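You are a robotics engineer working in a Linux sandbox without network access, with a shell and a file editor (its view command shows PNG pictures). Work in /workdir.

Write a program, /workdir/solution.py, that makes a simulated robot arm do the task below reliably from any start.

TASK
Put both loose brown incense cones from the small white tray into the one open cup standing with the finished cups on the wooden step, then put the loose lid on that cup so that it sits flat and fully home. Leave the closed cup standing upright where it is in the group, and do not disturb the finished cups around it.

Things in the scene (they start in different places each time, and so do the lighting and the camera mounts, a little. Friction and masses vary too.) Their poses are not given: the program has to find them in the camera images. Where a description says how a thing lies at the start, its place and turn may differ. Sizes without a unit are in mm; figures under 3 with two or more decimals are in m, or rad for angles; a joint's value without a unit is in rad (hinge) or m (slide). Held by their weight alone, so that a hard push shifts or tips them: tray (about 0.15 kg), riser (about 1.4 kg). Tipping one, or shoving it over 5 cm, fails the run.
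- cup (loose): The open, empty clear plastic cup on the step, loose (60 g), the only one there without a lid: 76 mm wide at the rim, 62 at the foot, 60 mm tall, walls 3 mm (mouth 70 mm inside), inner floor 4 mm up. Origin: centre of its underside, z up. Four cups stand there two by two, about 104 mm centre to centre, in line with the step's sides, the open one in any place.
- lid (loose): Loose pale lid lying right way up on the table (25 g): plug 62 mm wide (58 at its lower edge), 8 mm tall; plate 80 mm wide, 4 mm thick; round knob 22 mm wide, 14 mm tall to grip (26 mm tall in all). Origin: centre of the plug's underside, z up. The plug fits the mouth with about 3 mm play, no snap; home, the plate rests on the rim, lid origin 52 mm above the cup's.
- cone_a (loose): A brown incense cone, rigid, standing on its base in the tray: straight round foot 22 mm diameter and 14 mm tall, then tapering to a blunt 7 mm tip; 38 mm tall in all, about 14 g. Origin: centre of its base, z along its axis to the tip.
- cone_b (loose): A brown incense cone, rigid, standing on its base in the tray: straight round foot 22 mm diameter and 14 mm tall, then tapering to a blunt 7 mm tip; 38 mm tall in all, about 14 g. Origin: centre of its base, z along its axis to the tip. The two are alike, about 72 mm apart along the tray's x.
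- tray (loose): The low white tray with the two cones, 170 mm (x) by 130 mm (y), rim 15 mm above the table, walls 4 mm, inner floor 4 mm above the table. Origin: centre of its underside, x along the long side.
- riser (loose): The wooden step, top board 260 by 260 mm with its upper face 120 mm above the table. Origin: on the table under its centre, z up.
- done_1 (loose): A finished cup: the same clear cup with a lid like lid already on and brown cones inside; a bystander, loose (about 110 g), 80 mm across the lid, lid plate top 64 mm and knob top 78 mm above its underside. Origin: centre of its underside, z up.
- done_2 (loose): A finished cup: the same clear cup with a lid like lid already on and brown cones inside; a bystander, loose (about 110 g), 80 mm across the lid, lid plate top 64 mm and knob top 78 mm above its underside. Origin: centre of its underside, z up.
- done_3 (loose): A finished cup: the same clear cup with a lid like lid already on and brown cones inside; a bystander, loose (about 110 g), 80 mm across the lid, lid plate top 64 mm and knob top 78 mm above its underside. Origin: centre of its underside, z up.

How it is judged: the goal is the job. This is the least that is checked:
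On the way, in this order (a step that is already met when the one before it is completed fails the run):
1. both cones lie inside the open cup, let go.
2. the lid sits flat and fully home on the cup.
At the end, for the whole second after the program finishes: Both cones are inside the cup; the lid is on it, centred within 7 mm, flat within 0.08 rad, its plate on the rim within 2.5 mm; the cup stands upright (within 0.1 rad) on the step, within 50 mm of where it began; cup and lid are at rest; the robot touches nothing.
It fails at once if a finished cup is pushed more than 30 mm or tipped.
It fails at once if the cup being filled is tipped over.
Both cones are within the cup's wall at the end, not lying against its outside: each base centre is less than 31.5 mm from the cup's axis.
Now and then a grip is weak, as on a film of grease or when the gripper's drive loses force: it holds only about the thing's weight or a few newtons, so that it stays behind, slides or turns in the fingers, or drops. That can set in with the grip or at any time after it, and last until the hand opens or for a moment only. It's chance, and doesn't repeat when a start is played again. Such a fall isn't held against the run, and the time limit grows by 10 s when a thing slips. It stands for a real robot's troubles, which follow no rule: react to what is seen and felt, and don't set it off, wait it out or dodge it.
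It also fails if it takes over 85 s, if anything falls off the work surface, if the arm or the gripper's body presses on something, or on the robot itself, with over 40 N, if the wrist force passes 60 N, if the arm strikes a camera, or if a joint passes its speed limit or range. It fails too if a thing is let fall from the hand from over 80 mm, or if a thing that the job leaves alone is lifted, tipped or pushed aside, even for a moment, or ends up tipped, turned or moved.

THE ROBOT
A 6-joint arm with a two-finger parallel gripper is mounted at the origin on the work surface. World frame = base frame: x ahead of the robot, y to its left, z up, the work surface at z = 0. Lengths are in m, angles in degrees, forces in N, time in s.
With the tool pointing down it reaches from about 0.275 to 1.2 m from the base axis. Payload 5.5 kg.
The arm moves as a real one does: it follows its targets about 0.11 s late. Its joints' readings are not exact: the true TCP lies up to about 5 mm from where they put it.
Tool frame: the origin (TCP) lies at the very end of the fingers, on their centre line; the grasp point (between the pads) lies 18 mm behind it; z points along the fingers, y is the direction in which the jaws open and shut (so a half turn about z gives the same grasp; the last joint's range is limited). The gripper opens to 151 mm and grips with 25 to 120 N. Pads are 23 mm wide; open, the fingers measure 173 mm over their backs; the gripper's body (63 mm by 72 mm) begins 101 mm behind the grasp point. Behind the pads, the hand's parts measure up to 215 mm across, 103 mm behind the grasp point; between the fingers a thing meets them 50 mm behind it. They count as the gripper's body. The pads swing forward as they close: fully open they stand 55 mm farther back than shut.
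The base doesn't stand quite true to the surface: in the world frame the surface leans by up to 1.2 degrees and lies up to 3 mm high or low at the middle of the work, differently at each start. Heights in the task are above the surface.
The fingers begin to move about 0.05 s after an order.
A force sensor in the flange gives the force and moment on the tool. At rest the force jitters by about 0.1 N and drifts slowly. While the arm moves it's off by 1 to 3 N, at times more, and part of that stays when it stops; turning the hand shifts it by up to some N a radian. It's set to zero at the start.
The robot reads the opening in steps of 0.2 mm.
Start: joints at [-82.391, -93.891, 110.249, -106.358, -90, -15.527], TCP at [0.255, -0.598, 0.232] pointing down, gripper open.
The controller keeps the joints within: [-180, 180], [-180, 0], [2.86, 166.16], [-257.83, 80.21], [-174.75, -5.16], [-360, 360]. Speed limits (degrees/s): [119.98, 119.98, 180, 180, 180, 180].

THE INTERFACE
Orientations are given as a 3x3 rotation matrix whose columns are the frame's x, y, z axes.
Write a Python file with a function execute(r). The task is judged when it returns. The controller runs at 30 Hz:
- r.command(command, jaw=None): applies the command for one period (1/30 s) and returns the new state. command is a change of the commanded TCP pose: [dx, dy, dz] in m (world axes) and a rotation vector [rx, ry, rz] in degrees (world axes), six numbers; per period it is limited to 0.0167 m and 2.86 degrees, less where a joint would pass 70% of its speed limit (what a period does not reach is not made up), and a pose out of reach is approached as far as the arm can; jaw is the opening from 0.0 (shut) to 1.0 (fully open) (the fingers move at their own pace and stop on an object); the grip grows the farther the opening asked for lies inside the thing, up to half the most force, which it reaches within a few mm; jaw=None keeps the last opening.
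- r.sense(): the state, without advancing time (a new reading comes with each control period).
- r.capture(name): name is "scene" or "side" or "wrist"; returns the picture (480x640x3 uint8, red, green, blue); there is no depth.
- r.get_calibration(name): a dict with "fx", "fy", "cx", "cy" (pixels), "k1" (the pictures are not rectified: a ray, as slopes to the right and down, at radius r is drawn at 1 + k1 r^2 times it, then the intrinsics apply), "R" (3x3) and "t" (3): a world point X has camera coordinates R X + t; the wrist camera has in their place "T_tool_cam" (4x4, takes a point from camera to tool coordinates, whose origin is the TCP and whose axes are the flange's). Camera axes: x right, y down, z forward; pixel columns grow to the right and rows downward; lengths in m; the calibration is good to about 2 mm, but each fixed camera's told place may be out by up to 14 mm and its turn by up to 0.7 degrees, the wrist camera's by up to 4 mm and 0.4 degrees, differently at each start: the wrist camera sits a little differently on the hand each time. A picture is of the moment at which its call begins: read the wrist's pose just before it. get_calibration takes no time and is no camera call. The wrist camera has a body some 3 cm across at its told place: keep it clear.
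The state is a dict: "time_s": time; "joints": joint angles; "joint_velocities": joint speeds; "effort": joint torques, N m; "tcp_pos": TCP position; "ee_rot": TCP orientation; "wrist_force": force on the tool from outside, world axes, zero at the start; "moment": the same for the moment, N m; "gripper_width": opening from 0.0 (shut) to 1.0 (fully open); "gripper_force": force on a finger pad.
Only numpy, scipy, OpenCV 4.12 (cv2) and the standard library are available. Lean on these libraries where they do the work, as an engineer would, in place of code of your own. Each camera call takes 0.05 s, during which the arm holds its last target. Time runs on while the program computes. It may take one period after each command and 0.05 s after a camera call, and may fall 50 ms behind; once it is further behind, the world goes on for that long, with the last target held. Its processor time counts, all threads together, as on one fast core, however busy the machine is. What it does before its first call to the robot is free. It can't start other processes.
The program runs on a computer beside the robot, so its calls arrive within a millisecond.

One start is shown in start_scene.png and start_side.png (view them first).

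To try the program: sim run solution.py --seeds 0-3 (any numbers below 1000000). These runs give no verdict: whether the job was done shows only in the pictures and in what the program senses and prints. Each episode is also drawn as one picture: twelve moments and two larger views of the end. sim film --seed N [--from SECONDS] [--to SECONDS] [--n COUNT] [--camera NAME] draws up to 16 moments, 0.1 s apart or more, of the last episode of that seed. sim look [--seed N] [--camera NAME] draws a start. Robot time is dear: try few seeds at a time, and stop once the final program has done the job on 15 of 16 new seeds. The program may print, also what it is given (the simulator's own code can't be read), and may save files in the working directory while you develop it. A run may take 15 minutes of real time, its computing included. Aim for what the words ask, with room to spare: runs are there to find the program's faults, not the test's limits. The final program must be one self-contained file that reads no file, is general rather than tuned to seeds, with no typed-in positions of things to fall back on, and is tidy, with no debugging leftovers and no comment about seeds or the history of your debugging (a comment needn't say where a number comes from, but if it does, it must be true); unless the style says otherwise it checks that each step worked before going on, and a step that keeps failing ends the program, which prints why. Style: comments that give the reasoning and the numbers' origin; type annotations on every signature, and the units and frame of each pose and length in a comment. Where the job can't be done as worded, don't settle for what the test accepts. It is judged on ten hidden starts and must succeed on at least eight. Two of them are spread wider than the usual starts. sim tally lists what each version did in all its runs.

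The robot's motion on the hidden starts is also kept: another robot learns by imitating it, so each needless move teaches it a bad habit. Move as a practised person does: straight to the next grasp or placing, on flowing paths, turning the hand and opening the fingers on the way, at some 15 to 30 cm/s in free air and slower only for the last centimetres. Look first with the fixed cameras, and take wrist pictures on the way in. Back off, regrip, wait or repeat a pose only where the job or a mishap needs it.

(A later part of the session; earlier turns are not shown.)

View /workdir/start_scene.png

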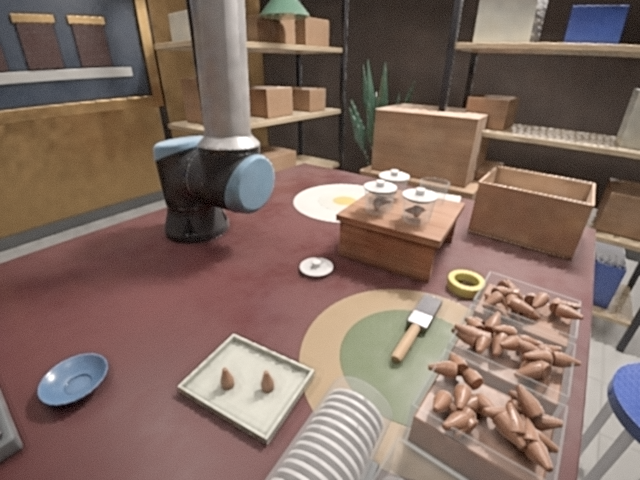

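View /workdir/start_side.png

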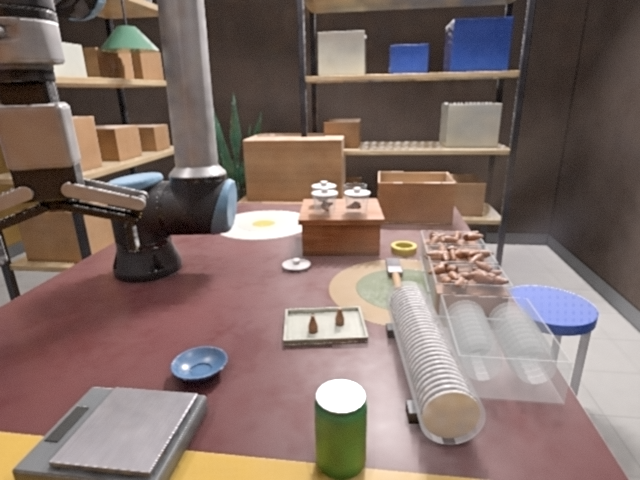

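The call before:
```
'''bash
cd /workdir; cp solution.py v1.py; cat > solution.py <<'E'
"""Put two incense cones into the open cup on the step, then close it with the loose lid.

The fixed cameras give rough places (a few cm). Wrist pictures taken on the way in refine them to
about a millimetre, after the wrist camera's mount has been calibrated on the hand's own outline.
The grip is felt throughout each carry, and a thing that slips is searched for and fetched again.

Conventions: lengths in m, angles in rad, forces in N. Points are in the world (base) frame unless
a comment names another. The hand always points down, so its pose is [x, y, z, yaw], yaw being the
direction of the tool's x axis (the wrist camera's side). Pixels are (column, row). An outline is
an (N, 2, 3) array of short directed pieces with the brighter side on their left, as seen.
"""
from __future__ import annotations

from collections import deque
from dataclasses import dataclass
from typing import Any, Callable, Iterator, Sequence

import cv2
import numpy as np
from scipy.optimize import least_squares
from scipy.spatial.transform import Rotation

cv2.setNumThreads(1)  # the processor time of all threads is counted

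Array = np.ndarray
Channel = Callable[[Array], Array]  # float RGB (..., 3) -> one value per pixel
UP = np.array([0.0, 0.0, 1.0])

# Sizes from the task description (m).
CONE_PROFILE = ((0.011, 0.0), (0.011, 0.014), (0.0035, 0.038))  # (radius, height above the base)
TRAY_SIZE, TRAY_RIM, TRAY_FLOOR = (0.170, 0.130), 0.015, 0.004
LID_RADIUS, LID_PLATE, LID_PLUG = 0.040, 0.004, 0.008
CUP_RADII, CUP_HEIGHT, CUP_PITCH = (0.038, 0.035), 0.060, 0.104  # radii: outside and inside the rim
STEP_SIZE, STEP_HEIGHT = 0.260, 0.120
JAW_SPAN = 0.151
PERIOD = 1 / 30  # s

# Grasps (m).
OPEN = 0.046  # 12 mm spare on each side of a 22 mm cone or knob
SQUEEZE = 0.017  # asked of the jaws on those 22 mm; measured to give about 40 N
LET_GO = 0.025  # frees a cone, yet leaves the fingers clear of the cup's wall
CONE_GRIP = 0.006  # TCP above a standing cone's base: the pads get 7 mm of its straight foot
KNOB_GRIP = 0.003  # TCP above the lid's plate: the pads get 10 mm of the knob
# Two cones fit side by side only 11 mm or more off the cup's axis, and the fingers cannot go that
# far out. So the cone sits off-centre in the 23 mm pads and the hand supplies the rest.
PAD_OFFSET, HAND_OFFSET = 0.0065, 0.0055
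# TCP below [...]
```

        scale = self.seen / (xx + yy + np.float32(soft**2))
        return [(xx - yy) * scale, 2 * xy * scale]

    @staticmethod
    def _gradient(values: Array) -> tuple[Array, Array]:
        smooth = cv2.GaussianBlur(values, (0, 0), 0.7)
        return cv2.Sobel(smooth, -1, 1, 0, scale=1 / 8), cv2.Sobel(smooth, -1, 0, 1, scale=1 / 8)

    def match(self, field: list[Array], outline: Array, doubled: bool = False) -> Array:
        """How well (-1..1) the outline, put at each cell, agrees with slopes or (doubled) creases."""
        cells = np.rint(outline.mean(axis=1)[:, :2] / self.cell).astype(int)
        along = outline[:, 1] - outline[:, 0]
        left = (np.arctan2(along[:, 1], along[:, 0]) + np.pi / 2) * (2 if doubled else 1)
        half = np.abs(cells).max()
        kernel = np.zeros((2 * half + 1, 2 * half + 1, 2), np.float32)
        np.add.at(kernel, (cells[:, 1] + half, cells[:, 0] + half), np.c_[np.cos(left), np.sin(left)] / len(left))
        return sum(cv2.filter2D(field[i], -1, kernel[..., i], borderType=cv2.BORDER_CONSTANT) for i in (0, 1))

    def disc(self, radius: float) -> Array:
        """A round kernel."""
        return cv2.getStructuringElement(cv2.MORPH_ELLIPSE, (2 * round(radius / self.cell) + 1,) * 2)

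    def mean(self, values: Array, radius: float) -> Array:
        """Average over a disc about each cell."""
        disc = self.disc(radius).astype(np.float32)
        return cv2.filter2D(values.astype(np.float32), -1, disc / disc.sum())

    def tint(self, radius: float) -> Array:
        """How much more coloured a disc is than white things are under tinted light."""
        return np.maximum(self.mean((brightness(self.rgb) - paleness(self.rgb)) * self.seen, radius) - 0.08, 0)

    def brown(self) -> Array:
        """Cells of the cones' hue, about 21 degrees; the table's is near 355, the beige mat's 35."""
        hsv = cv2.cvtColor(self.rgb, cv2.COLOR_RGB2HSV)
        return (hsv[..., 0] > 7) & (hsv[..., 0] < 32) & (hsv[..., 1] > 0.13) & self.seen

    def shifted(self, score: Array, offset: Array) -> Array:
        """At each cell, the score found `offset` away from it."""
        move = np.c_[np.eye(2), -np.rint(offset[:2] / self.cell)]
        return cv2.warpAffine(score, move, score.shape[::-1], flags=cv2.INTER_NEAREST)

    def best(self, score: Array) -> tuple[float, Array]:
        """The highest score and its world point."""
        index = np.unravel_index(np.argmax(score), score.shape)
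        return float(score[index]), self.points[index].copy()

    def peaks(self, score: Array, count: int, spacing: float) -> list[tuple[float, Array]]:
        """The highest scores that lie at least `spacing` apart, with their world points."""
        found = []
        for _ in range(count):
            found.append(self.best(score))
            score = np.where(apart(self.points, found[-1][1]) < spacing, -np.inf, score)
        return found


def lid_score(plan: Plan) -> Array:
    """Pale discs of a lid's size. A lid in full view scores about 0.85, clutter under 0.55."""
    return plan.match(plan.slopes(0.025), pieces(circle(LID_RADIUS))) - 2.5 * plan.tint(0.03)


def rim_score(plan: Plan) -> Array:
    """Thin pale rings; both edges are needed, which rules out lids. A rim scores over 0.35, all else 0.15."""
    slopes = plan.slopes(0.008)
    return np.minimum(plan.match(slopes, RIM_OUTSIDE), plan.match(slopes, RIM_INSIDE))


def cone_poses(view: View, plan: Plan, place: Array, turns: int) -> list[tuple[Array, float | None]]:
    """Score maps of a cone near `place`, standing and lying in `turns` directions, each with its axis."""
    level = plan.points[0, 0, 2]
    creases, brown = plan.creases(0.01 + 6 * plan.cell), plan.mean(plan.brown(), 0.007)
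    poses = []
    for axis in [None, *np.linspace(0, 2 * np.pi, turns, endpoint=False)]:
        outline = view.slide(view.silhouette(cone_body(axis), place) + place, level) - place
        poses.append((plan.match(creases, outline, doubled=True) * brown, axis))
    return poses


def fit_cone(view: View, near: Array) -> tuple[float, Array, float | None]:
    """Score, place and axis of the best cone on any background, within 14 mm of the ground point `near`."""
    lift = 0.011 * UP  # the silhouette is widest about one foot radius above the ground
    plan = Plan(view, near + lift, 0.045, 0.001)
    close = apart(plan.points, near) < 0.014
    fits = [(*plan.best(scores * close), axis) for scores, axis in cone_poses(view, plan, near, 24)]
    score, place, axis = max(fits, key=lambda fit: fit[0])
    return score, place - lift, axis


def find_edges(view: View, channel: Channel, outline: Array, reach: float) -> tuple[Array, Array, Array]:
    """Seeks the steepest rise across each piece of a world outline, up to `reach` pixels away.

    Returns the edge pixels, the unit normals in the picture, and which edges are usable.
    """
    ends = view.project(outline)
    middle, along = ends.mean(axis=1), ends[:, 1] - ends[:, 0]
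    along /= np.linalg.norm(along, axis=1, keepdims=True) + 1e-9
    left = along[:, ::-1] * (1, -1)
    steps = np.arange(-reach - 1, reach + 1.01, 0.5)
    lines = middle[:, None] + steps[:, None] * left[:, None]
    profile = channel(np.mean([sample(view.image, lines + k * along[:, None]) for k in (-1.5, 0, 1.5)], axis=0))
    rise, offset = profile[:, 3:] - profile[:, :-3], (steps[3:] + steps[:-3]) / 2
    # Nearer edges are preferred; a parabola through the peak gives the fraction of a step.
    peak = 1 + np.argmax((rise * (1 - 0.4 * (offset / reach) ** 2))[:, 1:-1], axis=1)
    before, top, after = (rise[np.arange(len(peak)), peak + k] for k in (-1, 0, 1))
    fraction = np.clip(0.5 * (after - before) / np.maximum(2 * top - before - after, 1e-6), -1, 1)
    edges = middle + (offset[peak] + 0.5 * fraction)[:, None] * left
    return edges, left, (top > 0.015) & view.shows(edges)


def calibrate_wrist(image: Array, lens: dict[str, Any]) -> tuple[Array, Array]:
    """The wrist camera's true axes and centre in the tool frame, from a picture of the open hand.

    The told mount may be 4 mm out, which is more than the room the fingers have in the cup.
    """
    told = lens["T_tool_cam"]
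    half = np.concatenate([pieces(np.linspace(a, b, n + 1)) for a, b, n in HAND_EDGES]) / 1000
    outline = np.concatenate([half, half[:, ::-1] * (1, -1, 1)])
    spread = np.repeat([0.0025, 0.004], 3)  # m and rad: about 0.6 of the mount's stated limits

    def mounted(error: Array) -> View:
        return View(image, lens, Rotation.from_rotvec(error[3:]).as_matrix() @ told[:3, :3], told[:3, 3] + error[:3])

    def misfit(error: Array) -> Array:
        gaps = ((mounted(error).project(outline.mean(axis=1)) - edges) * left).sum(axis=1)
        return np.append(gaps[good] * 3 / reach, error / spread)

    error = np.zeros(6)
    for reach in (20, 10, 4, 2):
        edges, left, good = find_edges(mounted(error), brightness, outline, reach)
        error = least_squares(misfit, error, loss="cauchy", x_scale=spread, ftol=1e-3).x
    if np.sum(np.abs(misfit(error)[:-6]) < 1.5) < 0.5 * len(outline):  # within a pixel
        print("The hand's outline is unclear: using the wrist camera's told mount.")
        error = np.zeros(6)
    camera = mounted(error)
    return camera.rot, camera.pos


Mark = tuple[View, Array, Array, Array]  # a view, model points (body frame), their edge pixels, the normals


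class Track:
    """A thing's place, fitted to its edges in the last few wrist pictures.

    The height matters as much as the rest, since the table's lean makes it uncertain by a
    centimetre; it comes from the thing's apparent size and from the parallax between pictures.
    """

    def __init__(self, place: Array) -> None:
        self.place = np.array(place, float)  # reference point, world frame, m
        self.expected_z = float(place[2])
        self.marks: list[Mark] = []

    def _misfit(self, guess: Array, marks: list[Mark]) -> Array:
        """Pixel gaps for [x, y, z, swell]; the swell (pixels) takes up the blur of soft edges."""
        gaps = [(((view.project(points + guess[:3]) - edges) * left).sum(axis=1) + guess[3]) * 0.6**age
                for age, (view, points, edges, left) in enumerate(reversed(marks))]
        return np.concatenate(gaps + [[(guess[2] - self.expected_z) / 0.008, guess[3]]])

    def _solve(self, guess: Array, marks: list[Mark], noise: float) -> Array:
        return least_squares(self._misfit, guess, args=(marks,), loss="cauchy", f_scale=noise,
                             x_scale=[1e-3, 1e-3, 3e-3, 1], ftol=1e-3, max_nfev=12).x

    def add(self, view: View, channel: Channel, outline: Array, start: Array, reach: float, need: float) -> bool:
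        """Fits the outline from the place `start`; keeps the result if the share `need` of it agrees."""
        guess = np.append(start, 0)
        for pixels in (reach, min(reach, 2.5)):
            edges, left, good = find_edges(view, channel, outline + guess[:3], pixels)
            if good.mean() < need:
                return False
            mark = (view, outline.mean(axis=1)[good], edges[good], left[good])
            guess = self._solve(guess, [mark], pixels / 3)
        if np.sum(np.abs(self._misfit(guess, [mark])[:-2]) < 1.2) < need * len(outline):
            return False
        # Earlier pictures no longer apply to a thing that has been moved.
        self.marks = (self.marks[-3:] if apart(guess, self.place) < 0.004 else []) + [mark]
        self.place = self._solve(guess, self.marks, 1.0)[:3]
        return True


# ----------------------------------------------------------------------- survey by the fixed cameras

def table_plan(view: View, z: float, cell: float) -> Plan:
    """Map at height z of the work surface ahead of the robot: x 0.2 to 0.9 m, y within 0.65 m."""
    return Plan(view, np.array([0.55, 0.0, z]), (0.35, 0.65), cell)


def survey_tray(scene: View) -> tuple[Array, float, list[Array]]:
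    """The tray's centre (at rim height), its yaw, and the bases of its two cones."""
    plan = table_plan(scene, TRAY_RIM, 0.005)
    slopes, tint = plan.slopes(0.025), plan.tint(0.055)
    fits = [(*plan.best(plan.match(slopes, rectangle(TRAY_SIZE, yaw)) - 3 * tint), yaw)
            for yaw in np.linspace(0, np.pi, 24, endpoint=False)]
    score, tray, yaw = max(fits, key=lambda fit: fit[0])
    plan = Plan(scene, tray, 0.1, 0.002)
    inside = (np.abs((plan.points - tray) @ turn(yaw))[..., :2] < np.divide(TRAY_SIZE, 2) - 0.018).all(axis=2)
    cones = plan.peaks(plan.mean(warmth(plan.rgb), 0.011) * inside, 2, 0.045)
    if score < 0.25 or cones[1][0] < 0.1:  # half of what the dimmest true ones score
        raise Failure("the scene camera shows no tray with two cones")
    return tray, yaw, [at_height(place, TRAY_FLOOR) for _, place in cones]


def survey_lid(scene: View) -> tuple[float, Array]:
    """Score and place of the best lid on the table."""
    plan = table_plan(scene, LID_PLUG + LID_PLATE, 0.003)
    return plan.best(lid_score(plan))


def survey_cups(scene: View, side: View) -> tuple[Array, Array]:
    """The open cup's rim centre, and its offset from the middle of the four cups.

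    A clear cup hardly shows from afar, so this seeks three lids on a square with one corner bare.
    """
    corners = circle(CUP_PITCH / np.sqrt(2), 48)[:-1]  # 12 entries on is a quarter turn
    scores = []
    for view in (side, scene):
        plan = table_plan(view, STEP_HEIGHT + CUP_HEIGHT + LID_PLATE, 0.005)
        lids = cv2.dilate(np.maximum(lid_score(plan), 0), plan.disc(0.008))
        at_corner = np.array([plan.shifted(lids, corner) for corner in corners])
        scores.append(sum(np.roll(at_corner, 12 * k, axis=0) for k in (1, 2, 3)) - 0.5 * at_corner)
    # Both cameras see the lids at a grazing angle, so their calibration errors put them as much as
    # 90 mm apart along the line of sight (about y) and half that across it.
    total = scores[1] + [cv2.dilate(layer, np.ones((37, 19), np.uint8)) for layer in scores[0]]
    bare = int(np.argmax(total.max(axis=(1, 2))))
    score, middle = plan.best(total[bare])
    if score < 2.4:  # six views of a lid at 0.4 each
        raise Failure("the fixed cameras show no group of finished cups")
    return middle + corners[bare] - LID_PLATE * UP, corners[bare]


# ----------------------------------------------------------------------------------------- motion

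def rounded(points: Sequence[Array], cuts: Sequence[float]) -> Array:
    """A polyline whose inner corners become parabolas that begin up to `cuts` m before them."""
    path = [points[0]]
    u = np.linspace(0, 1, 16)[:, None]
    for i, cut in enumerate(cuts, start=1):
        ends = []
        for j in (i - 1, i + 1):
            leg = points[j] - points[i]
            share = 1.0 if j in (0, len(points) - 1) else 0.5  # an inner leg serves two corners
            ends.append(points[i] + leg * min(share, cut / (np.linalg.norm(leg) + 1e-9)))
        path.extend((1 - u) ** 2 * ends[0] + 2 * u * (1 - u) * points[i] + u**2 * ends[1])
    return np.array(path + [points[-1]])


def schedule(poses: Array, speed: float, last: float) -> Array:
    """One pose per period along a path of poses, from `speed` to an arrival at `last` (m/s)."""
    along = arc_length(poses[:, :3])
    at = np.linspace(0, along[-1], max(int(along[-1] / 0.002), 4) + 1)
    poses, step = resample(poses, along, at), max(at[1], 1e-6)
    bend = np.linalg.norm(np.gradient(np.gradient(poses[:, :3], step, axis=0), step, axis=0), axis=1)
    twist = np.abs(np.gradient(poses[:, 3], step))
    # The last term eases off over the final few centimetres, where a contact is possible.
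    limit = np.minimum.reduce([np.sqrt(1.3 * ACCEL / (bend + 1e-6)), TURN_RATE / (twist + 1e-6),
                               np.minimum(CRUISE, last + 3.5 * (at[-1] - at))])
    limit[0], limit[-1] = speed, min(last, 0.02)
    # The squared speed may change by 2 a s over a distance s, going forward and going back.
    gain = 2 * ACCEL * at
    square = np.minimum(np.minimum.accumulate(limit**2 - gain) + gain,
                        np.minimum.accumulate((limit**2 + gain)[::-1])[::-1] - gain)
    pace = np.sqrt(np.maximum(square, 1e-6))
    times = np.append(0, np.cumsum(2 * step / (pace[1:] + pace[:-1])))
    return resample(poses, times, np.linspace(0, times[-1], int(times[-1] / PERIOD) + 2))[1:]


# Something done on the way when this much path (m) is left; it may return a new goal (world, m).
Event = tuple[float, Callable[[], "Array | None"]]


class Arm:
    """The robot, with its commanded pose kept here because commands are only changes to it."""

    def __init__(self, robot: Any) -> None:
        self.robot = robot
        self.state = robot.sense()
        self.target = np.append(self.tcp, bearing(self.state["ee_rot"][:, 0]))  # [x, y, z, yaw]
        self.opening = OPEN  # m, asked of the jaws with every command
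        self.lifts: deque[float] = deque([0.0], maxlen=24)  # recent upward wrist forces, N
        self.lens = robot.get_calibration("wrist")
        self.camera = calibrate_wrist(robot.capture("wrist"), self.lens)  # axes and centre, tool frame

    @property
    def tcp(self) -> Array:
        """Measured TCP position, world frame, m."""
        return self.state["tcp_pos"]

    @property
    def width(self) -> float:
        """Measured opening, m."""
        return self.state["gripper_width"] * JAW_SPAN

    @property
    def pressed(self) -> float:
        """Upward force above its recent level (N), which is free of the sensor's drift."""
        return self.lifts[-1] - float(np.median(self.lifts))

    @property
    def empty(self) -> bool:
        """The jaws reached the width asked and feel nothing. A weak grip leaves them on the thing."""
        return self.width < SQUEEZE + 0.001 and self.state["gripper_force"] < 1.0

    def step(self, pose: Array) -> None:
        """Commands a pose for one period, kept within what the controller carries out in full."""
        change = pose - self.target
        change /= max(1.0, np.linalg.norm(change[:3]) / 0.014, abs(change[3]) / 0.045)
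        self.state = self.robot.command([*change[:3], 0, 0, np.degrees(change[3])], self.opening / JAW_SPAN)
        self.target = self.target + change
        self.lifts.append(self.state["wrist_force"][2])

    def wait(self, seconds: float) -> None:
        """Holds the commanded pose."""
        for _ in range(round(seconds / PERIOD)):
            self.step(self.target)

    def set_jaws(self, opening: float) -> None:
        """Moves the jaws (m) and waits for them: 0.05 s to begin, then 0.16 m/s as measured."""
        seconds = 0.11 + abs(opening - self.width) / 0.16
        self.opening = opening
        self.wait(seconds)

    def stop_pressing(self) -> None:
        """Takes the target, which runs ahead of the arm, back to just above where the arm is."""
        self.step(np.append(self.tcp + 0.0005 * UP, self.target[3]))

    def creep_down(self, depth: float) -> bool:
        """Lowers the hand at 12 mm/s (contacts stay near 10 N) for at most `depth` m; True on a touch."""
        for _ in range(round(depth / 0.0004)):
            self.step(self.target - (0, 0, 0.0004, 0))
            if self.pressed > TOUCH:
                self.stop_pressing()
                return True
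        return False

    def travel(self, path: Array, yaw: float, last: float = 0.2, events: Sequence[Event] = (),
               watch: Callable[[], None] | None = None) -> bool:
        """Follows a path (world points) while turning to `yaw`, arriving at `last` m/s.

        `watch` is called every period. Returns False if the hand met something on its way down.
        """
        along = arc_length(path)
        at = np.linspace(0, along[-1], 200)
        # The hand turns in free air: once it has drawn clear, and before it closes in.
        begin, end = min(0.03, 0.15 * at[-1]), at[-1] - min(0.06, 0.4 * at[-1])
        yaws = self.target[3] + (yaw - self.target[3]) * smoothstep((at - begin) / (end - begin + 1e-9))
        ahead = schedule(np.c_[resample(path, along, at), yaws], 0.0, last)
        events = sorted(events, key=lambda event: -event[0])
        while len(ahead):
            before = self.target
            self.step(ahead[0])
            move = (self.target - before)[:3]
            if move[2] < 0 and self.pressed > BUMP:
                self.stop_pressing()
                return False
            if watch:
                watch()
            ahead = ahead[1:]
            rest = np.vstack([self.target, ahead])
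            along = arc_length(rest[:, :3])
            if events and along[-1] < events[0][0]:
                goal = events.pop(0)[1]()
                if goal is not None and len(ahead):
                    # Bend the rest of the path to the new goal, finishing before the last descent.
                    span = max(along[-1] - 0.06, 0.6 * along[-1])
                    rest[:, :3] += smoothstep(along / span)[:, None] * (goal - rest[-1, :3])
                    ahead = schedule(rest, np.linalg.norm(move) / PERIOD, last)
        return True

    def rise(self, height: float) -> None:
        """Moves straight up by `height` m."""
        self.travel(np.array([self.target[:3], self.target[:3] + height * UP]), self.target[3])

    def fixed_view(self, name: str) -> View:
        """A picture from a fixed camera."""
        lens = self.robot.get_calibration(name)
        return View(self.robot.capture(name), lens, lens["R"].T, -lens["R"].T @ lens["t"])

    def wrist_view(self, load: float = 0.0) -> View:
        """A wrist picture in which the hand, and a held thing of radius `load` m, are masked."""
        self.state = self.robot.sense()
        local = View(self.robot.capture("wrist"), self.lens, *self.camera)
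        # Corners of the hand's parts in the tool frame, a few mm oversize.
        pad = self.width / 2
        finger = np.array([[0.014, pad - 0.002, 0], [0.014, pad + 0.015, 0], [0.016, pad + 0.022, -0.036],
                           [0.026, pad + 0.040, -0.050], [0.026, 0.038, -0.165], [0.016, 0.006, -0.165],
                           [-0.014, pad - 0.002, 0]])
        body = np.array([[0.02, y, z] for y in (-0.04, 0.04) for z in (-0.13, -0.18)])
        hand = np.zeros(local.image.shape[:2], np.uint8)
        for part in (finger, finger * (1, -1, 1), body, circle(load) + 0.004 * UP):
            cv2.fillConvexPoly(hand, cv2.convexHull(local.project(part).astype(np.int32)), 255)
        rot = self.state["ee_rot"]
        return View(local.image, self.lens, rot @ local.rot, self.tcp + rot @ local.pos, hand)


# -------------------------------------------------------------------------------------------- job

@dataclass(eq=False)
class Thing:
    """A cone or the lid, and how far the job has got with it."""

    name: str
    track: Track
    load: float  # radius that it covers in the hand, m
    axis: float | None = None  # yaw towards the tip of a lying cone
    side: int = 1  # +1 or -1: the side of the pads, along tool x, on which a standing cone is held
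    lost_at: Array | None = None  # world point near which it went missing, m
    strayed: bool = False  # it has left its first place, so the ground under it is unmeasured
    before: tuple[View, Array] | None = None  # the cup without it, and the hand's pose for that picture
    done: bool = False
    mishaps: int = 0


class Job:
    """What is known of the scene, and the steps of the task."""

    def __init__(self, robot: Any) -> None:
        self.arm = arm = Arm(robot)
        self.scene, side = arm.fixed_view("scene"), arm.fixed_view("side")
        self.tray, self.tray_yaw, cones = survey_tray(self.scene)
        cones.sort(key=lambda place: apart(place, arm.tcp))
        self.cones = [Thing(f"cone {n}", Track(place), 0.024) for n, place in enumerate(cones, start=1)]
        score, lid = survey_lid(self.scene)
        if score < 0.5:
            raise Failure("the scene camera shows no loose lid")
        self.lid = Thing("lid", Track(lid), LID_RADIUS + 0.005)
        cup, self.corner = survey_cups(self.scene, side)  # corner: from the group's middle to the open cup
        self.cup = Track(cup)
        self.table = 0.0  # z of the table under the tray, m
        self.free = heading(bearing(cup))  # unit vector from the cup's axis towards room for a cone
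        self.tidy = True  # any cone in the cup was stood to one side on purpose
        self.held: Thing | None = None
        self.unconfirmed: Thing | None = None  # a cone let go in the cup but not yet seen there

    def run(self) -> None:
        """Takes the next step with the first unfinished thing, until the lid is seen to be home."""
        while not self.lid.done:
            thing = next(thing for thing in (*self.cones, self.lid) if not thing.done)
            if thing is self.lid:
                recover, pick, put = self.recover_lid, self.pick_lid, self.seat_lid
            else:
                recover, pick, put = self.recover_cone, self.pick_cone, self.deliver_cone
            try:
                (put if self.held else pick if thing.lost_at is None else recover)(thing)
            except Mishap as mishap:
                print(f"{self.arm.state['time_s']:.1f} s, {mishap}")
                mishap.thing.mishaps += 1
                if mishap.thing.mishaps >= TRIES:
                    raise Failure(f"{TRIES} tries went wrong, the last with {mishap}") from mishap

    # ---- the lie of the land

    def off_step(self, points: Array) -> Array:
        """How far (m) points lie outside the step's square, taken as centred on the cups; negative inside."""
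        local = (points - (self.cup.place - self.corner)) @ turn(bearing(self.corner) + np.pi / 4)
        return np.maximum(np.abs(local[..., 0]), np.abs(local[..., 1])) - STEP_SIZE / 2

    def finished_cups(self) -> list[Array]:
        """Their rim centres."""
        return [self.cup.place - self.corner + turn(k * np.pi / 2) @ self.corner for k in (1, 2, 3)]

    def reachable(self, points: Array) -> Array:
        """Whether the hand can go to the points while staying well away from the scene camera."""
        radius = apart(points, np.zeros(2))
        return (radius > 0.29) & (radius < 1.0) & (apart(points, self.scene.pos) > 0.2)

    def route(self, goal: Array, above: float = 0.1, hang: float = 0.0) -> Array:
        """A flowing path: up, across (over the cups where they are in the way), and down from `above` m.

        `hang` is how far the held thing reaches below the TCP.
        """
        start = self.arm.target[:3]
        safe = self.cup.place[2] + CARRY_GAP + hang
        line = np.linspace(start, goal, 60)
        over = np.flatnonzero(self.off_step(line) < 0.06)  # 60 mm: the half width of the hand
        leaves_step, ends_on_step = 0 in over, len(line) - 1 in over
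        vias = []  # (corner, how early the path may begin to round it)
        if apart(start, goal) > 0.02:
            if leaves_step and start[2] < safe:
                vias.append((at_height(start, safe), 0.045))
            elif start[2] < self.table + 0.07:
                vias.append((at_height(start, self.table + 0.08), 0.06))
            if len(over) and not leaves_step and (goal[2] < safe or start[2] < safe):
                vias.append((at_height(line[over[0]], safe), 0.09))
            if len(over) and not ends_on_step and goal[2] < safe:
                vias.append((at_height(line[over[-1]], safe), 0.09))
            if ends_on_step and goal[2] < safe:
                vias.append((at_height(goal, safe), 0.045))
            elif above:
                vias.append((goal + above * UP, 0.07))
        elif start[2] > goal[2] + 0.03:
            vias.append((at_height(goal, (2 * start[2] + goal[2]) / 3), 0.02))
        return rounded([start, *(corner for corner, _ in vias), goal], [cut for _, cut in vias])

    def hover(self, point: Array, yaw: float, hang: float = 0.0) -> None:
        """Goes to a point in free air and lets the lagging arm settle there."""
        self.arm.travel(self.route(point, 0.0, hang), yaw, watch=self.feel_grip)
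        self.arm.wait(0.2)

    # ---- looking

    def see_cones(self, wanted: Thing) -> bool:
        """Refines the places of the cones that still stand where they began; True if `wanted` was seen."""
        view = self.arm.wrist_view()
        cones = [cone for cone in self.cones if not (cone.done or cone.strayed)]
        if not any(cone.track.marks for cone in cones):
            # The survey's error, under 50 mm, is common to both cones: seek them as a pair of warm
            # spots on neutral ground, then let each settle on its own spot.
            plan = Plan(view, cones[0].track.place + 0.012 * UP, 0.15, 0.002)
            warm = warmth(plan.rgb) * plan.seen
            spots = plan.mean(warm, 0.009) - 2 * plan.mean(np.abs(warm), 0.028)
            loose = cv2.dilate(np.maximum(spots, 0), plan.disc(0.01))
            pair = sum(plan.shifted(loose, cone.track.place - cones[0].track.place) for cone in cones)
            pair = plan.mean(pair, 0.01) * (apart(plan.points, cones[0].track.place) < 0.055)
            shift = (plan.best(pair)[1] - cones[0].track.place) * (1, 1, 0)
            found = [plan.best(spots * (apart(plan.points, cone.track.place + shift) < 0.022)) for cone in cones]
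            if min(score for score, _ in found) < 0.04:  # a cone scores about 0.15
                return False
            self.tray = self.tray + shift
            for cone, (_, place) in zip(cones, found):
                cone.track.place = at_height(place, cone.track.place[2])
        seen = [cone for cone in cones if cone.track.add(
            view, warmth, view.silhouette(STANDING_CONE, cone.track.place), cone.track.place, 8, 0.6)]
        if seen:
            self.table = seen[0].track.place[2] - TRAY_FLOOR
        return wanted in seen

    def see_lid(self, view: View, reach: float) -> bool:
        """Refines the lid's place, sought up to `reach` m from where it is thought to be."""
        track = self.lid.track
        plan = Plan(view, track.place, reach + 0.05, 0.002)
        score, place = plan.best(lid_score(plan) * (apart(plan.points, track.place) < reach))
        return score > 0.3 and track.add(view, paleness, view.silhouette(LID_BODY, place), place, 6, 0.4)

    def see_cup(self, view: View) -> bool:
        """Refines the open cup's place. The first time, the search covers the neighbouring places too."""
        first, guess = not self.cup.marks, self.cup.place
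        plan = Plan(view, guess, 0.18, 0.0015) if first else Plan(view, guess, 0.075, 0.001)
        score, place = plan.best(rim_score(plan))
        if score < 0.22 or not self.cup.add(view, paleness, np.concatenate([RIM_OUTSIDE, RIM_INSIDE]), place, 2.5, 0.3):
            return False
        if first and apart(place, guess) > 0.08:
            # Too far for a calibration error: the survey took another corner for the bare one.
            self.corner = min((turn(k * np.pi / 2) @ self.corner for k in range(4)),
                              key=lambda corner: apart(place - corner, guess - self.corner))
        return True

    def new_in_cup(self, cone: Thing, view: View) -> Array | None:
        """Where on the cup's floor something has appeared since the cone was brought, if anything has.

        The cones are the colour of the wood below them, but their shading changes the log of the red
        channel by 0.2 or more; from a like viewpoint an unchanged floor differs by far less.
        """
        if cone.before is None:
            return None
        floor = self.cup.place - (CUP_HEIGHT - 0.012) * UP
        old, new = (Plan(picture, floor, 0.04, 0.001) for picture in (cone.before[0], view))
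        seen, radius = old.seen & new.seen, apart(new.points, floor)
        if not seen.any():
            return None
        change = cv2.GaussianBlur(np.log((new.rgb[..., 0] + 10) / (old.rgb[..., 0] + 10)), (0, 0), 1.2)
        change = np.abs(change - np.median(change[seen])) * (seen & (radius < 0.027))
        score, place = new.best(new.mean(change, 0.012))
        return place if score > 0.11 else None

    # ---- steps shared by the cones and the lid

    def lose(self, thing: Thing, near: Array, why: str) -> Mishap:
        """Notes that a thing has to be searched for about the point `near`."""
        self.held, thing.lost_at, thing.done = None, near.copy(), False
        return Mishap(thing, why)

    def feel_grip(self) -> None:
        """Breaks off a carry as soon as the fingers are empty."""
        if self.held and self.arm.empty:
            raise self.lose(self.held, self.arm.tcp, "it slipped from the fingers")

    def leave_cup(self) -> None:
        """On the way out: opens the fingers for the next grasp and checks that the cone is in the cup."""
        self.arm.opening = OPEN
        cone, self.unconfirmed = self.unconfirmed, None
        if cone and self.new_in_cup(cone, self.arm.wrist_view()) is None:
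            raise self.lose(cone, self.cup.place, "it does not show in the cup")

    def approach(self, aim: Callable[[], Array], yaw: float, see: Callable[[], bool], looks: Sequence[float],
                 last: float, hang: float = 0.0, enough: float = 0.0) -> bool:
        """Moves to `aim()` (TCP, world), calling `see` to refine it when `looks` m of path are left.

        Looking ends early once a picture corrects the aim by less than `enough` m. The hand does not
        go down on what it has not seen. Returns False if it met something before the end.
        """
        thing = self.held or next(thing for thing in (*self.cones, self.lid) if not thing.done)
        corrections: list[float] = []

        def look(left: float) -> Array | None:
            if corrections and corrections[-1] < enough:
                return None
            old = aim()
            if see():
                corrections.append(float(np.linalg.norm(aim() - old)))
            # By the last look there is room to bend the path by a fifth of what is left of it.
            if left == looks[-1] and (not corrections or np.linalg.norm(aim() - old) > left / 5):
                if self.held:
                    raise Mishap(thing, "the open cup was not clearly seen")
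                raise self.lose(thing, aim(), "it is not where it was expected")
            return aim()

        path = self.route(aim(), hang=hang)
        events: list[Event] = [(left, lambda left=left: look(left)) for left in looks]
        if self.unconfirmed:
            # 0.18 m out the hand is about where it pictured the cup on the way in.
            events.append((max(arc_length(path)[-1] - 0.18, looks[0] + 0.001), self.leave_cup))
        return self.arm.travel(path, yaw, last, events, self.feel_grip)

    def grip(self, thing: Thing) -> None:
        """Closes the fingers and checks that they stopped on something about 22 mm wide."""
        self.arm.set_jaws(SQUEEZE)
        if self.arm.empty or self.arm.width > 0.03:
            raise self.lose(thing, self.arm.tcp, "the fingers did not close on it")
        self.held, thing.before = thing, None

    def carry_to_cup(self, aim: Callable[[], Array], yaw: float, looks: Sequence[float], last: float,
                     hang: float) -> bool:
        """Brings the held thing to `aim()`, refining the cup's place; False if it met something early."""
        thing = self.held

        def see() -> bool:
            view = self.arm.wrist_view(thing.load)
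            seen = self.see_cup(view)
            if seen and apart(self.arm.tcp, self.cup.place) > 0.05:  # nearer, the hand hides the floor
                thing.before = view, np.append(self.arm.tcp, bearing(self.arm.state["ee_rot"][:, 0]))
            return seen

        if apart(self.arm.tcp, self.cup.place) < 0.13:
            # Only after a mishap: the hand and its load hide a cup below them, so come in from the side.
            self.hover(self.cup.place + turn(yaw) @ (-0.04, -0.12, 0.1), yaw, hang)
        return self.approach(aim, yaw, see, looks, last, hang, enough=0.003)

    # ---- cones

    def pick_cone(self, cone: Thing) -> None:
        """Grips a cone, off-centre towards the side of the cup on which it is to stand."""
        cone.side = 1 if self.free @ heading(bearing(self.cup.place)) > 0 else -1
        if cone.strayed:
            self.pick_stray_cone(cone)
            return
        yaw = bearing(cone.track.place)  # the hand turns with the base and the wrist stays still

        def aim() -> Array:
            return cone.track.place + CONE_GRIP * UP - cone.side * PAD_OFFSET * heading(yaw)

        # The height needs the parallax of pictures well apart; the second cone shares the first one's.
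        looks = (0.11, 0.045) if cone.track.marks else (0.19, 0.11, 0.045)
        if not self.approach(aim, yaw, lambda: self.see_cones(cone), looks, last=0.04):
            raise self.lose(cone, aim(), "the fingers met something on the way down")
        self.grip(cone)

    def deliver_cone(self, cone: Thing) -> None:
        """Lowers the held cone into the free side of the cup and lets it go."""
        standing = cone.axis is None
        if standing:
            yaw = half_turn_nearest(bearing(self.free), bearing(self.cup.place))
            offset, depth = HAND_OFFSET, DEEP if self.tidy else SHALLOW
        else:
            # A lying cone goes crosswise, which puts a finger on the outside and leaves less room.
            yaw = half_turn_nearest(bearing(self.free) + np.pi / 2, self.arm.target[3])
            offset, depth = 0.004, SHALLOW

        def aim() -> Array:
            return self.cup.place - depth * UP + offset * self.free

        looks = (0.135, 0.1, 0.07) if self.cup.marks else (0.2, 0.135, 0.1, 0.07)
        arrived = self.carry_to_cup(aim, yaw, looks, last=0.04, hang=0.006)
        if not arrived and self.arm.tcp[2] > self.cup.place[2] - 0.005:  # deeper, it met the other cone
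            self.arm.rise(0.05)
            raise Mishap(cone, "it met the cup's rim")
        self.arm.wait(0.1)  # the arm's lag
        self.feel_grip()
        self.arm.set_jaws(LET_GO)
        self.held, self.unconfirmed, cone.done = None, cone, True
        self.free, self.tidy = -self.free, standing

    # ---- lid

    def pick_lid(self, lid: Thing) -> None:
        """Grips the lid by its knob."""
        yaw = self.clear_yaw(lid, lid.track.place, 0.0) if lid.strayed else bearing(lid.track.place)

        def aim() -> Array:
            return lid.track.place + KNOB_GRIP * UP

        def see() -> bool:
            return self.see_lid(self.arm.wrist_view(), 0.02 if lid.track.marks else 0.07)

        if not self.approach(aim, yaw, see, (0.045,) if lid.strayed else (0.15, 0.045), last=0.04):
            self.arm.rise(0.004)  # a lid that lies askew meets the fingers early, its knob still between them
        self.grip(lid)

    def seat_lid(self, lid: Thing) -> None:
        """Lowers the lid until the rim is felt, lets go, and checks from above that it is home."""

        def aim() -> Array:
            return self.cup.place + (LID_PLATE + KNOB_GRIP + 0.004) * UP  # 4 mm short of home

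        hang = KNOB_GRIP + LID_PLATE + LID_PLUG
        if self.carry_to_cup(aim, bearing(self.cup.place), (0.17, 0.14), last=0.012, hang=hang):
            self.arm.creep_down(0.011)
        self.held = None
        self.arm.set_jaws(0.034)
        self.arm.rise(0.07)
        lid.track, lid.strayed = Track(self.cup.place + LID_PLATE * UP), True
        self.arm.opening = OPEN
        if not self.see_lid(self.arm.wrist_view(), 0.04):
            raise self.lose(lid, self.cup.place, "it does not show on the cup")
        if not self.lid_is_home():
            raise Mishap(lid, "it does not sit flat on the cup")
        lid.done = True

    def lid_is_home(self) -> bool:
        """Home, it is at most 3 mm off centre; with its plug on the rim it is 6 mm off and 4 mm high."""
        place = self.lid.track.place
        return bool(apart(place, self.cup.place) < 0.005 and place[2] - self.cup.place[2] < LID_PLATE + 0.003)

    # ---- after a mishap

    def free_fingers(self) -> None:
        """Opens the fingers and lets a dropped thing come to rest."""
        if self.arm.target[2] < self.cup.place[2] + 0.02 and self.off_step(self.arm.tcp) < 0:
            self.arm.rise(self.cup.place[2] + 0.03 - self.arm.target[2])  # opened in the cup, they would lift it
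        self.arm.set_jaws(OPEN)
        self.arm.wait(0.2)

    def lookouts(self, thing: Thing, hint: Callable[[], Array | None]) -> Iterator[View]:
        """Wrist pictures of ever less likely places: where it was lost, the hint, then round the step."""
        high = self.cup.place[2] + CARRY_GAP + 0.01
        lost = thing.lost_at
        if lost[2] < self.table + 0.1 and self.off_step(lost) > 0.06:  # it cannot have gone far
            self.hover(at_height(lost, self.table + 0.11), self.arm.target[3])
            yield self.arm.wrist_view()

        def places() -> Iterator[Array | None]:
            yield lost
            yield hint()
            middle = self.cup.place - self.corner
            yield middle
            yield from (middle + 0.21 * heading(bearing(lost - middle) + k * np.pi / 3) for k in range(6))

        for place in places():
            if place is not None:
                # The clear part of the picture lies about 60 mm to the camera's side of the TCP.
                point = at_height(place, high) - 0.06 * heading(bearing(place))
                if self.reachable(point):
                    self.hover(point, bearing(place))
                    yield self.arm.wrist_view()

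    def recover_cone(self, cone: Thing) -> None:
        """Finds a lost cone: in the cup, on the table or in the tray, or on the step."""
        self.free_fingers()
        if cone.before and apart(cone.lost_at, self.cup.place) < 0.15:
            pose = cone.before[1]
            self.hover(pose[:3], pose[3])
            place = self.new_in_cup(cone, self.arm.wrist_view())
            if place is not None:
                cone.lost_at, cone.done = None, True
                self.free, self.tidy = heading(bearing(self.cup.place - place)), False
                return
        for view in self.lookouts(cone, self.new_brown_spot):
            if self.spot_cone(cone, view):
                cone.lost_at, cone.strayed = None, True
                return
        raise Failure(f"{cone.name} is lost and cannot be found")

    def new_brown_spot(self) -> Array | None:
        """Where the scene camera shows brown on the table that it did not show at the start."""
        old, new = (table_plan(view, 0.011, 0.003) for view in (self.scene, self.arm.fixed_view("scene")))
        changed = np.abs(np.log((new.rgb + 10) / (old.rgb + 10))).max(axis=2) > 0.15
        fresh = changed & new.brown() & (self.off_step(self.scene.slide(new.points, STEP_HEIGHT / 2)) > 0.02)
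        score, place = new.best(new.mean(fresh, 0.011) - 2 * new.mean(fresh, 0.04))  # a spot, not a shadow
        return place if score > 0.2 else None

    def spot_cone(self, cone: Thing, view: View) -> bool:
        """Seeks a stray cone anywhere in a picture, first at table height, then on the step."""
        step = self.cup.place[2] - CUP_HEIGHT
        for ground in (self.table + TRAY_FLOOR / 2, step):
            below = at_height(view.pos, ground)
            plan = Plan(view, below + 0.011 * UP, 0.55 * (view.pos[2] - ground), 0.002)
            # Wood is brown too, so the step's edges and the cones in the cups must be left out.
            if ground == step:
                allowed = self.off_step(plan.points) < -0.015
                for cup in (self.cup.place, *self.finished_cups()):
                    allowed &= apart(plan.points, cup) > 0.04
                    allowed &= apart(view.slide(plan.points, cup[2]), cup) > 0.045
                clutter = np.zeros(allowed.shape)
            else:
                allowed = np.all([self.off_step(view.slide(plan.points, z)) > 0 for z in (ground, step)], axis=0)
                # Brown that runs on beyond a cone's size is a handle, or the stock in the bins.
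                clutter = np.maximum(plan.mean(plan.brown() & allowed, 0.04) - 0.15, 0)
            allowed &= self.reachable(plan.points)
            for other in self.cones:
                if other is not cone and not other.done:
                    allowed &= apart(plan.points, other.track.place) > 0.018
            rough = np.max([scores for scores, _ in cone_poses(view, plan, below, 12)], axis=0) - 2 * clutter
            fits = [fit_cone(view, at_height(place, ground))
                    for score, place in plan.peaks(rough * allowed, 3, 0.02) if score > 0.4]
            score, place, axis = max(fits, key=lambda fit: fit[0], default=(0.0, below, None))
            if score > 0.6:  # about 0.8 for a cone on the table, 0.65 on wood, under 0.6 for wood alone
                cone.track, cone.axis = Track(place), axis
                return True
        return False

    def clear_yaw(self, thing: Thing, place: Array, offset: float) -> float:
        """The yaw that keeps the open hand clearest of its surroundings while it grasps a stray thing.

        `place` is at the fingertips' level and `offset` m along tool x from the TCP.
        """
        rim = self.cup.place[2]
        tray = rectangle(TRAY_SIZE, self.tray_yaw)[:, 0] + at_height(self.tray, self.table + TRAY_RIM)
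        tall = [rectangle((STEP_SIZE, STEP_SIZE), bearing(self.corner) + np.pi / 4)[:, 0]
                + at_height(self.cup.place - self.corner, rim - CUP_HEIGHT), circle(CUP_RADII[0]) + self.cup.place]
        tall += [circle(LID_RADIUS) + cup + LID_PLATE * UP for cup in self.finished_cups()]
        tall += [circle(LID_RADIUS if other is self.lid else 0.011) + other.track.place + 0.014 * UP
                 for other in (*self.cones, self.lid) if other is not thing and not other.done]

        def clearance(yaw: float, tops: Array) -> float:
            x, y, z = np.abs((tops - place) @ turn(yaw) + (offset, 0, 0)).T
            return min(np.min(np.maximum(x - half_x, y - half_y)[(tops[:, 2] > place[2]) & (z > low)], initial=0.01)
                       for low, half_x, half_y in HAND_BOXES)

        now, tall = self.arm.target[3], np.vstack(tall)
        if thing.axis is None:
            best, yaws = now, bearing(place) + np.radians(np.arange(-90, 91, 10))
        else:  # the jaws must close across a lying cone, and turn it into line from 20 degrees off
            best = half_turn_nearest(thing.axis, bearing(place))
            yaws = best + np.radians([-20, -10, 0, 10, 20])
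        yaw = max(yaws, key=lambda yaw: 3 * clearance(yaw, tall) + clearance(yaw, tray) - 0.008 * abs(yaw - best))
        if clearance(yaw, tall) < -0.004:  # about the doubt in the obstacles' places
            raise Failure(f"{thing.name} lies where the hand cannot get at it without disturbing something")
        return float(yaw)

    def pick_stray_cone(self, cone: Thing) -> None:
        """Grips a cone that stands or lies anywhere, finding the ground under it by touch."""
        arm = self.arm

        def grasp() -> tuple[Array, float]:
            offset = cone.side * PAD_OFFSET if cone.axis is None else 0.0
            yaw = self.clear_yaw(cone, cone.track.place, offset)
            return cone.track.place - offset * heading(yaw), yaw

        point, yaw = grasp()
        if self.unconfirmed:
            self.hover(self.unconfirmed.before[1][:3], arm.target[3])
            self.leave_cup()
        if apart(arm.tcp, point) > 0.02 or arm.tcp[2] > point[2] + 0.12:  # seen only from afar so far
            self.hover(point + 0.085 * UP, yaw)
            score, place, axis = fit_cone(arm.wrist_view(), cone.track.place)
            if score < 0.45:
                raise self.lose(cone, point, "it is not where it was expected")
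            cone.track, cone.axis = Track(place), axis
            point, yaw = grasp()
        # The open fingertips stand 3.4 mm behind the TCP, so this stops 7 mm above the expected ground.
        if arm.travel(self.route(point + 0.004 * UP), yaw, last=0.012):
            arm.creep_down(0.016)
        if arm.tcp[2] > point[2] + 0.016:  # higher than the tray's rim, over which a grip can still work
            raise self.lose(cone, point, "the fingers met something on the way down")
        on_rim = arm.tcp[2] > point[2] + 0.006
        arm.rise(0.003 + (0.0 if on_rim else CONE_GRIP if cone.axis is None else 0.003))
        self.grip(cone)

    def recover_lid(self, lid: Thing) -> None:
        """Finds the lost lid: on the cup, on the other lids, on the step or on the table."""
        self.free_fingers()
        rim, tall = self.cup.place[2], LID_PLUG + LID_PLATE
        levels = (rim + LID_PLATE, rim + LID_PLATE + tall, rim - CUP_HEIGHT + tall, self.table + tall)

        def hint() -> Array | None:
            score, place = survey_lid(self.arm.fixed_view("scene"))
            return place if score > 0.5 else None

        for view in self.lookouts(lid, hint):
            fits = []
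            for z in levels:
                plan = Plan(view, at_height(view.pos, z), 0.6 * abs(view.pos[2] - z), 0.002)
                allowed = self.reachable(plan.points) & ((self.off_step(plan.points) < 0.02) == (z > levels[-1]))
                for cup in self.finished_cups():  # their lids look just the same
                    allowed &= apart(view.slide(plan.points, levels[0]), cup) > 0.03
                fits.append(plan.best(lid_score(plan) * allowed))
            score, place = max(fits, key=lambda fit: fit[0])
            lid.track = Track(place)
            if score > 0.5 and self.see_lid(view, 0.02):
                lid.lost_at, lid.strayed, lid.done = None, True, self.lid_is_home()
                return
        raise Failure("the lid is lost and cannot be found lying right way up")


def execute(r: Any) -> None:
    """Does the job, or prints why it stopped."""
    try:
        Job(r).run()
        print("Done: both cones were seen in the cup and the lid is home.")
    except Failure as failure:
        print(f"Stopped: {failure}.")
E
cat > dev.py <<'E'
import sys, pickle, time, os, json, numpy as np
sys.path.insert(0,'/workdir')
import solution as S
np.set_printoptions(suppress=True,linewidth=200)
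CFG=json.load(open('/workdir/cfg.json')) if os.path.exists('/workdir/cfg.json') else {}
rng=np.random.default_rng()
J=[None]
_i=S.Job.run
def run_(self): J[0]=self; _i(self)
S.Job.run=run_
_a=S.Track.add
def add(self,view,ch,*a):
    ok=_a(self,view,ch,*a)
    if not ok or CFG.get('v'): print('  add',ch.__name__,ok,(self.place*1e3).round(1),len(self.marks))
    return ok
S.Track.add=add
_h=S.Job.lid_is_home
def home(self):
    d=(self.lid.track.place-self.cup.place)*1e3; print('  home? off %.1f dz %.1f'%(np.hypot(*d[:2]),d[2]-4)); return _h(self)
S.Job.lid_is_home=home
_c=S.Arm.creep_down
def creep(self,d):
    z=self.target[2]; ok=_c(self,d); print('  creep',ok,'%.1f'%((z-self.tcp[2])*1e3)); return ok
S.Arm.creep_down=creep
_f=S.fit_cone
def fit(v,n):
    o=_f(v,n); print('  fit_cone %.2f'%o[0],o[1].round(3),None if o[2] is None else round(np.degrees(o[2]))); return o
S.fit_cone=fit
_n=S.Job.new_in_cup
def nic(self,c,v):
    b=S.Plan.best
    def best(p,s): o=b(p,s); print('  new_in_cup %.2f'%o[0]); return o
    S.Plan.best=best
    try: return _n(self,c,v)
    finally: S.Plan.best=b
S.Job.new_in_cup=nic
class Rec:
    """Records; with cfg 'drop' also lets each thing fall once, by opening the jaws for a moment."""
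    def __init__(s,r): s.r=r; s.pics=[]; s.log=[]; s.plan={}; s.open=0
    def command(s,c,jaw=None):
        j=J[0]
        if j and j.held and j.held.name in CFG.get('drop',{}):
            n=j.held.name; p=j.arm.tcp; d=S.apart(p,j.cup.place)
            if n not in s.plan:
                lo,hi=CFG['drop'][n]; s.plan[n]=(rng.uniform(lo,hi),p.copy(),d)
            if s.plan[n]:
                u,p0,d0=s.plan[n]
                prog=(1-d/d0) if d>.012 else 1+(j.cup.place[2]+.06-p[2])
                if (u<0 and p[2]-p0[2]>-u-.001) or (0<=u<=prog): s.plan[n]=None; s.open=4; print('  INJECT',n,p.round(3),'from cup %.3f'%d)
        if s.open: s.open-=1; jaw=.024/.151
        st=s.r.command(c,jaw); s.log.append((np.array(c),jaw,st)); return st
    def sense(s): return s.r.sense()
    def get_calibration(s,n): return s.r.get_calibration(n)
    def capture(s,n):
        st=s.r.sense(); im=s.r.capture(n); s.pics.append((n,st,im,s.r.get_calibration(n))); return im
def execute(r):
    R=Rec(r); J[0]=None
    try: S.execute(R)
    finally:
        k=0
        while True:
            try: f=open(f'/workdir/runs/r{k}.pkl','xb'); break
            except FileExistsError: k+=1
        print('rec',k); pickle.dump((R.pics,R.log),f); f.close()
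E
cat > t5.py <<'E'
import solution as S,pickle,time,numpy as np
np.set_printoptions(suppress=True)
for i in range(16):
    d=pickle.load(open(f'data/s{i}.pkl','rb'))
    V=[S.View(d[n],d['cal_'+n],d['cal_'+n]['R'].T,-d['cal_'+n]['R'].T@d['cal_'+n]['t']) for n in('scene','side')]
    t=time.process_time(); c=S.calibrate_wrist(d['wrist'],d['cal_wrist'])[1]-d['cal_wrist']['T_tool_cam'][:3,3]
    tr=S.survey_tray(V[0]); l=S.survey_lid(V[0]); cu=S.survey_cups(*V)
    p=S.Plan(V[0],tr[0],.1,.002); w=p.mean(S.warmth(p.rgb),.011); ws=[round(float(w[S.apart(p.points,x)<.001][0]),2) for x in tr[2]]
    print(i,(c*1e3).round(1),np.round(tr[2],3)[:,:2].tolist(),ws,round(l[0],2),l[1].round(3),cu[0].round(3),round(time.process_time()-t,2))
E
python3 t5.py
```

```text
0 [ 2.2 -1.7  0.7] [[0.491, -0.161], [0.565, -0.157]] [0.36, 0.32] 0.75 [0.535 0.03  0.012] [0.473 0.419 0.18 ] 0.6
1 [1.4 2.9 0.1] [[0.541, -0.142], [0.601, -0.124]] [0.38, 0.37] 0.9 [ 0.595 -0.378  0.012] [0.473 0.156 0.18 ] 0.38
2 [-1.1  0.1  1.2] [[0.534, -0.11], [0.604, -0.116]] [0.48, 0.46] 0.91 [ 0.601 -0.318  0.012] [0.437 0.203 0.18 ] 0.42
3 [ 2.1  0.3 -0.7] [[0.392, -0.375], [0.446, -0.391]] [0.48, 0.47] 0.86 [0.535 0.051 0.012] [0.385 0.433 0.18 ] 0.49
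4 [-2.6 -0.9 -2.2] [[0.42, -0.159], [0.48, -0.141]] [0.41, 0.36] 0.81 [0.655 0.027 0.012] [0.462 0.427 0.18 ] 0.48
5 [-1.4  0.3 -3.3] [[0.478, -0.12], [0.424, -0.148]] [0.41, 0.4] 0.85 [0.49  0.027 0.012] [0.492 0.468 0.18 ] 0.51
6 [-1.1  2.1 -0.1] [[0.439, -0.063], [0.513, -0.063]] [0.5, 0.5] 0.89 [ 0.373 -0.285  0.012] [0.457 0.427 0.18 ] 0.5
7 [0.9 1.8 0.6] [[0.571, 0.045], [0.535, 0.007]] [0.43, 0.41] 0.9 [ 0.448 -0.21   0.012] [0.56  0.212 0.18 ] 0.39
8 [-0.3 -0.9  2.3] [[0.525, -0.165], [0.583, -0.183]] [0.38, 0.35] 0.86 [0.448 0.015 0.012] [0.494 0.233 0.18 ] 0.33
9 [ 0.8 -1.1  0.8] [[0.504, -0.328], [0.562, -0.344]] [0.45, 0.43] 0.76 [0.613 0.006 0.012] [0.497 0.362 0.18 ] 0.38
10 [ 2.1  2.6 -2.4] [[0.49, -0.117], [0.548, -0.157]] [0.33, 0.32] 0.89 [ 0.571 -0.306  0.012] [0.59  0.132 0.18 ] 0.46
11 [-1.2 -0.2  1.8] [[0.558, -0.222], [0.534, -0.266]] [0.5, 0.49] 0.89 [ 0.664 -0.057  0.012] [0.637 0.312 0.18 ] 0.46
12 [ 2.3 -0.3 -1.3] [[0.487, -0.336], [0.535, -0.356]] [0.43, 0.4] 0.88 [ 0.559 -0.057  0.012] [0.528 0.31  0.18 ] 0.55
13 [-0.2 -0.9  1.7] [[0.561, -0.121], [0.505, -0.111]] [0.36, 0.35] 0.92 [ 0.445 -0.396  0.012] [0.528 0.264 0.18 ] 0.5
14 [ 1.1 -0.7  0.3] [[0.484, -0.007], [0.508, -0.063]] [0.52, 0.5] 0.88 [ 0.589 -0.252  0.012] [0.509 0.308 0.18 ] 0.51
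15 [-1.6  3.4  1.5] [[0.463, -0.195], [0.507, -0.155]] [0.51, 0.5] 0.86 [ 0.61  -0.087  0.012] [0.537 0.267 0.18 ] 0.51
```

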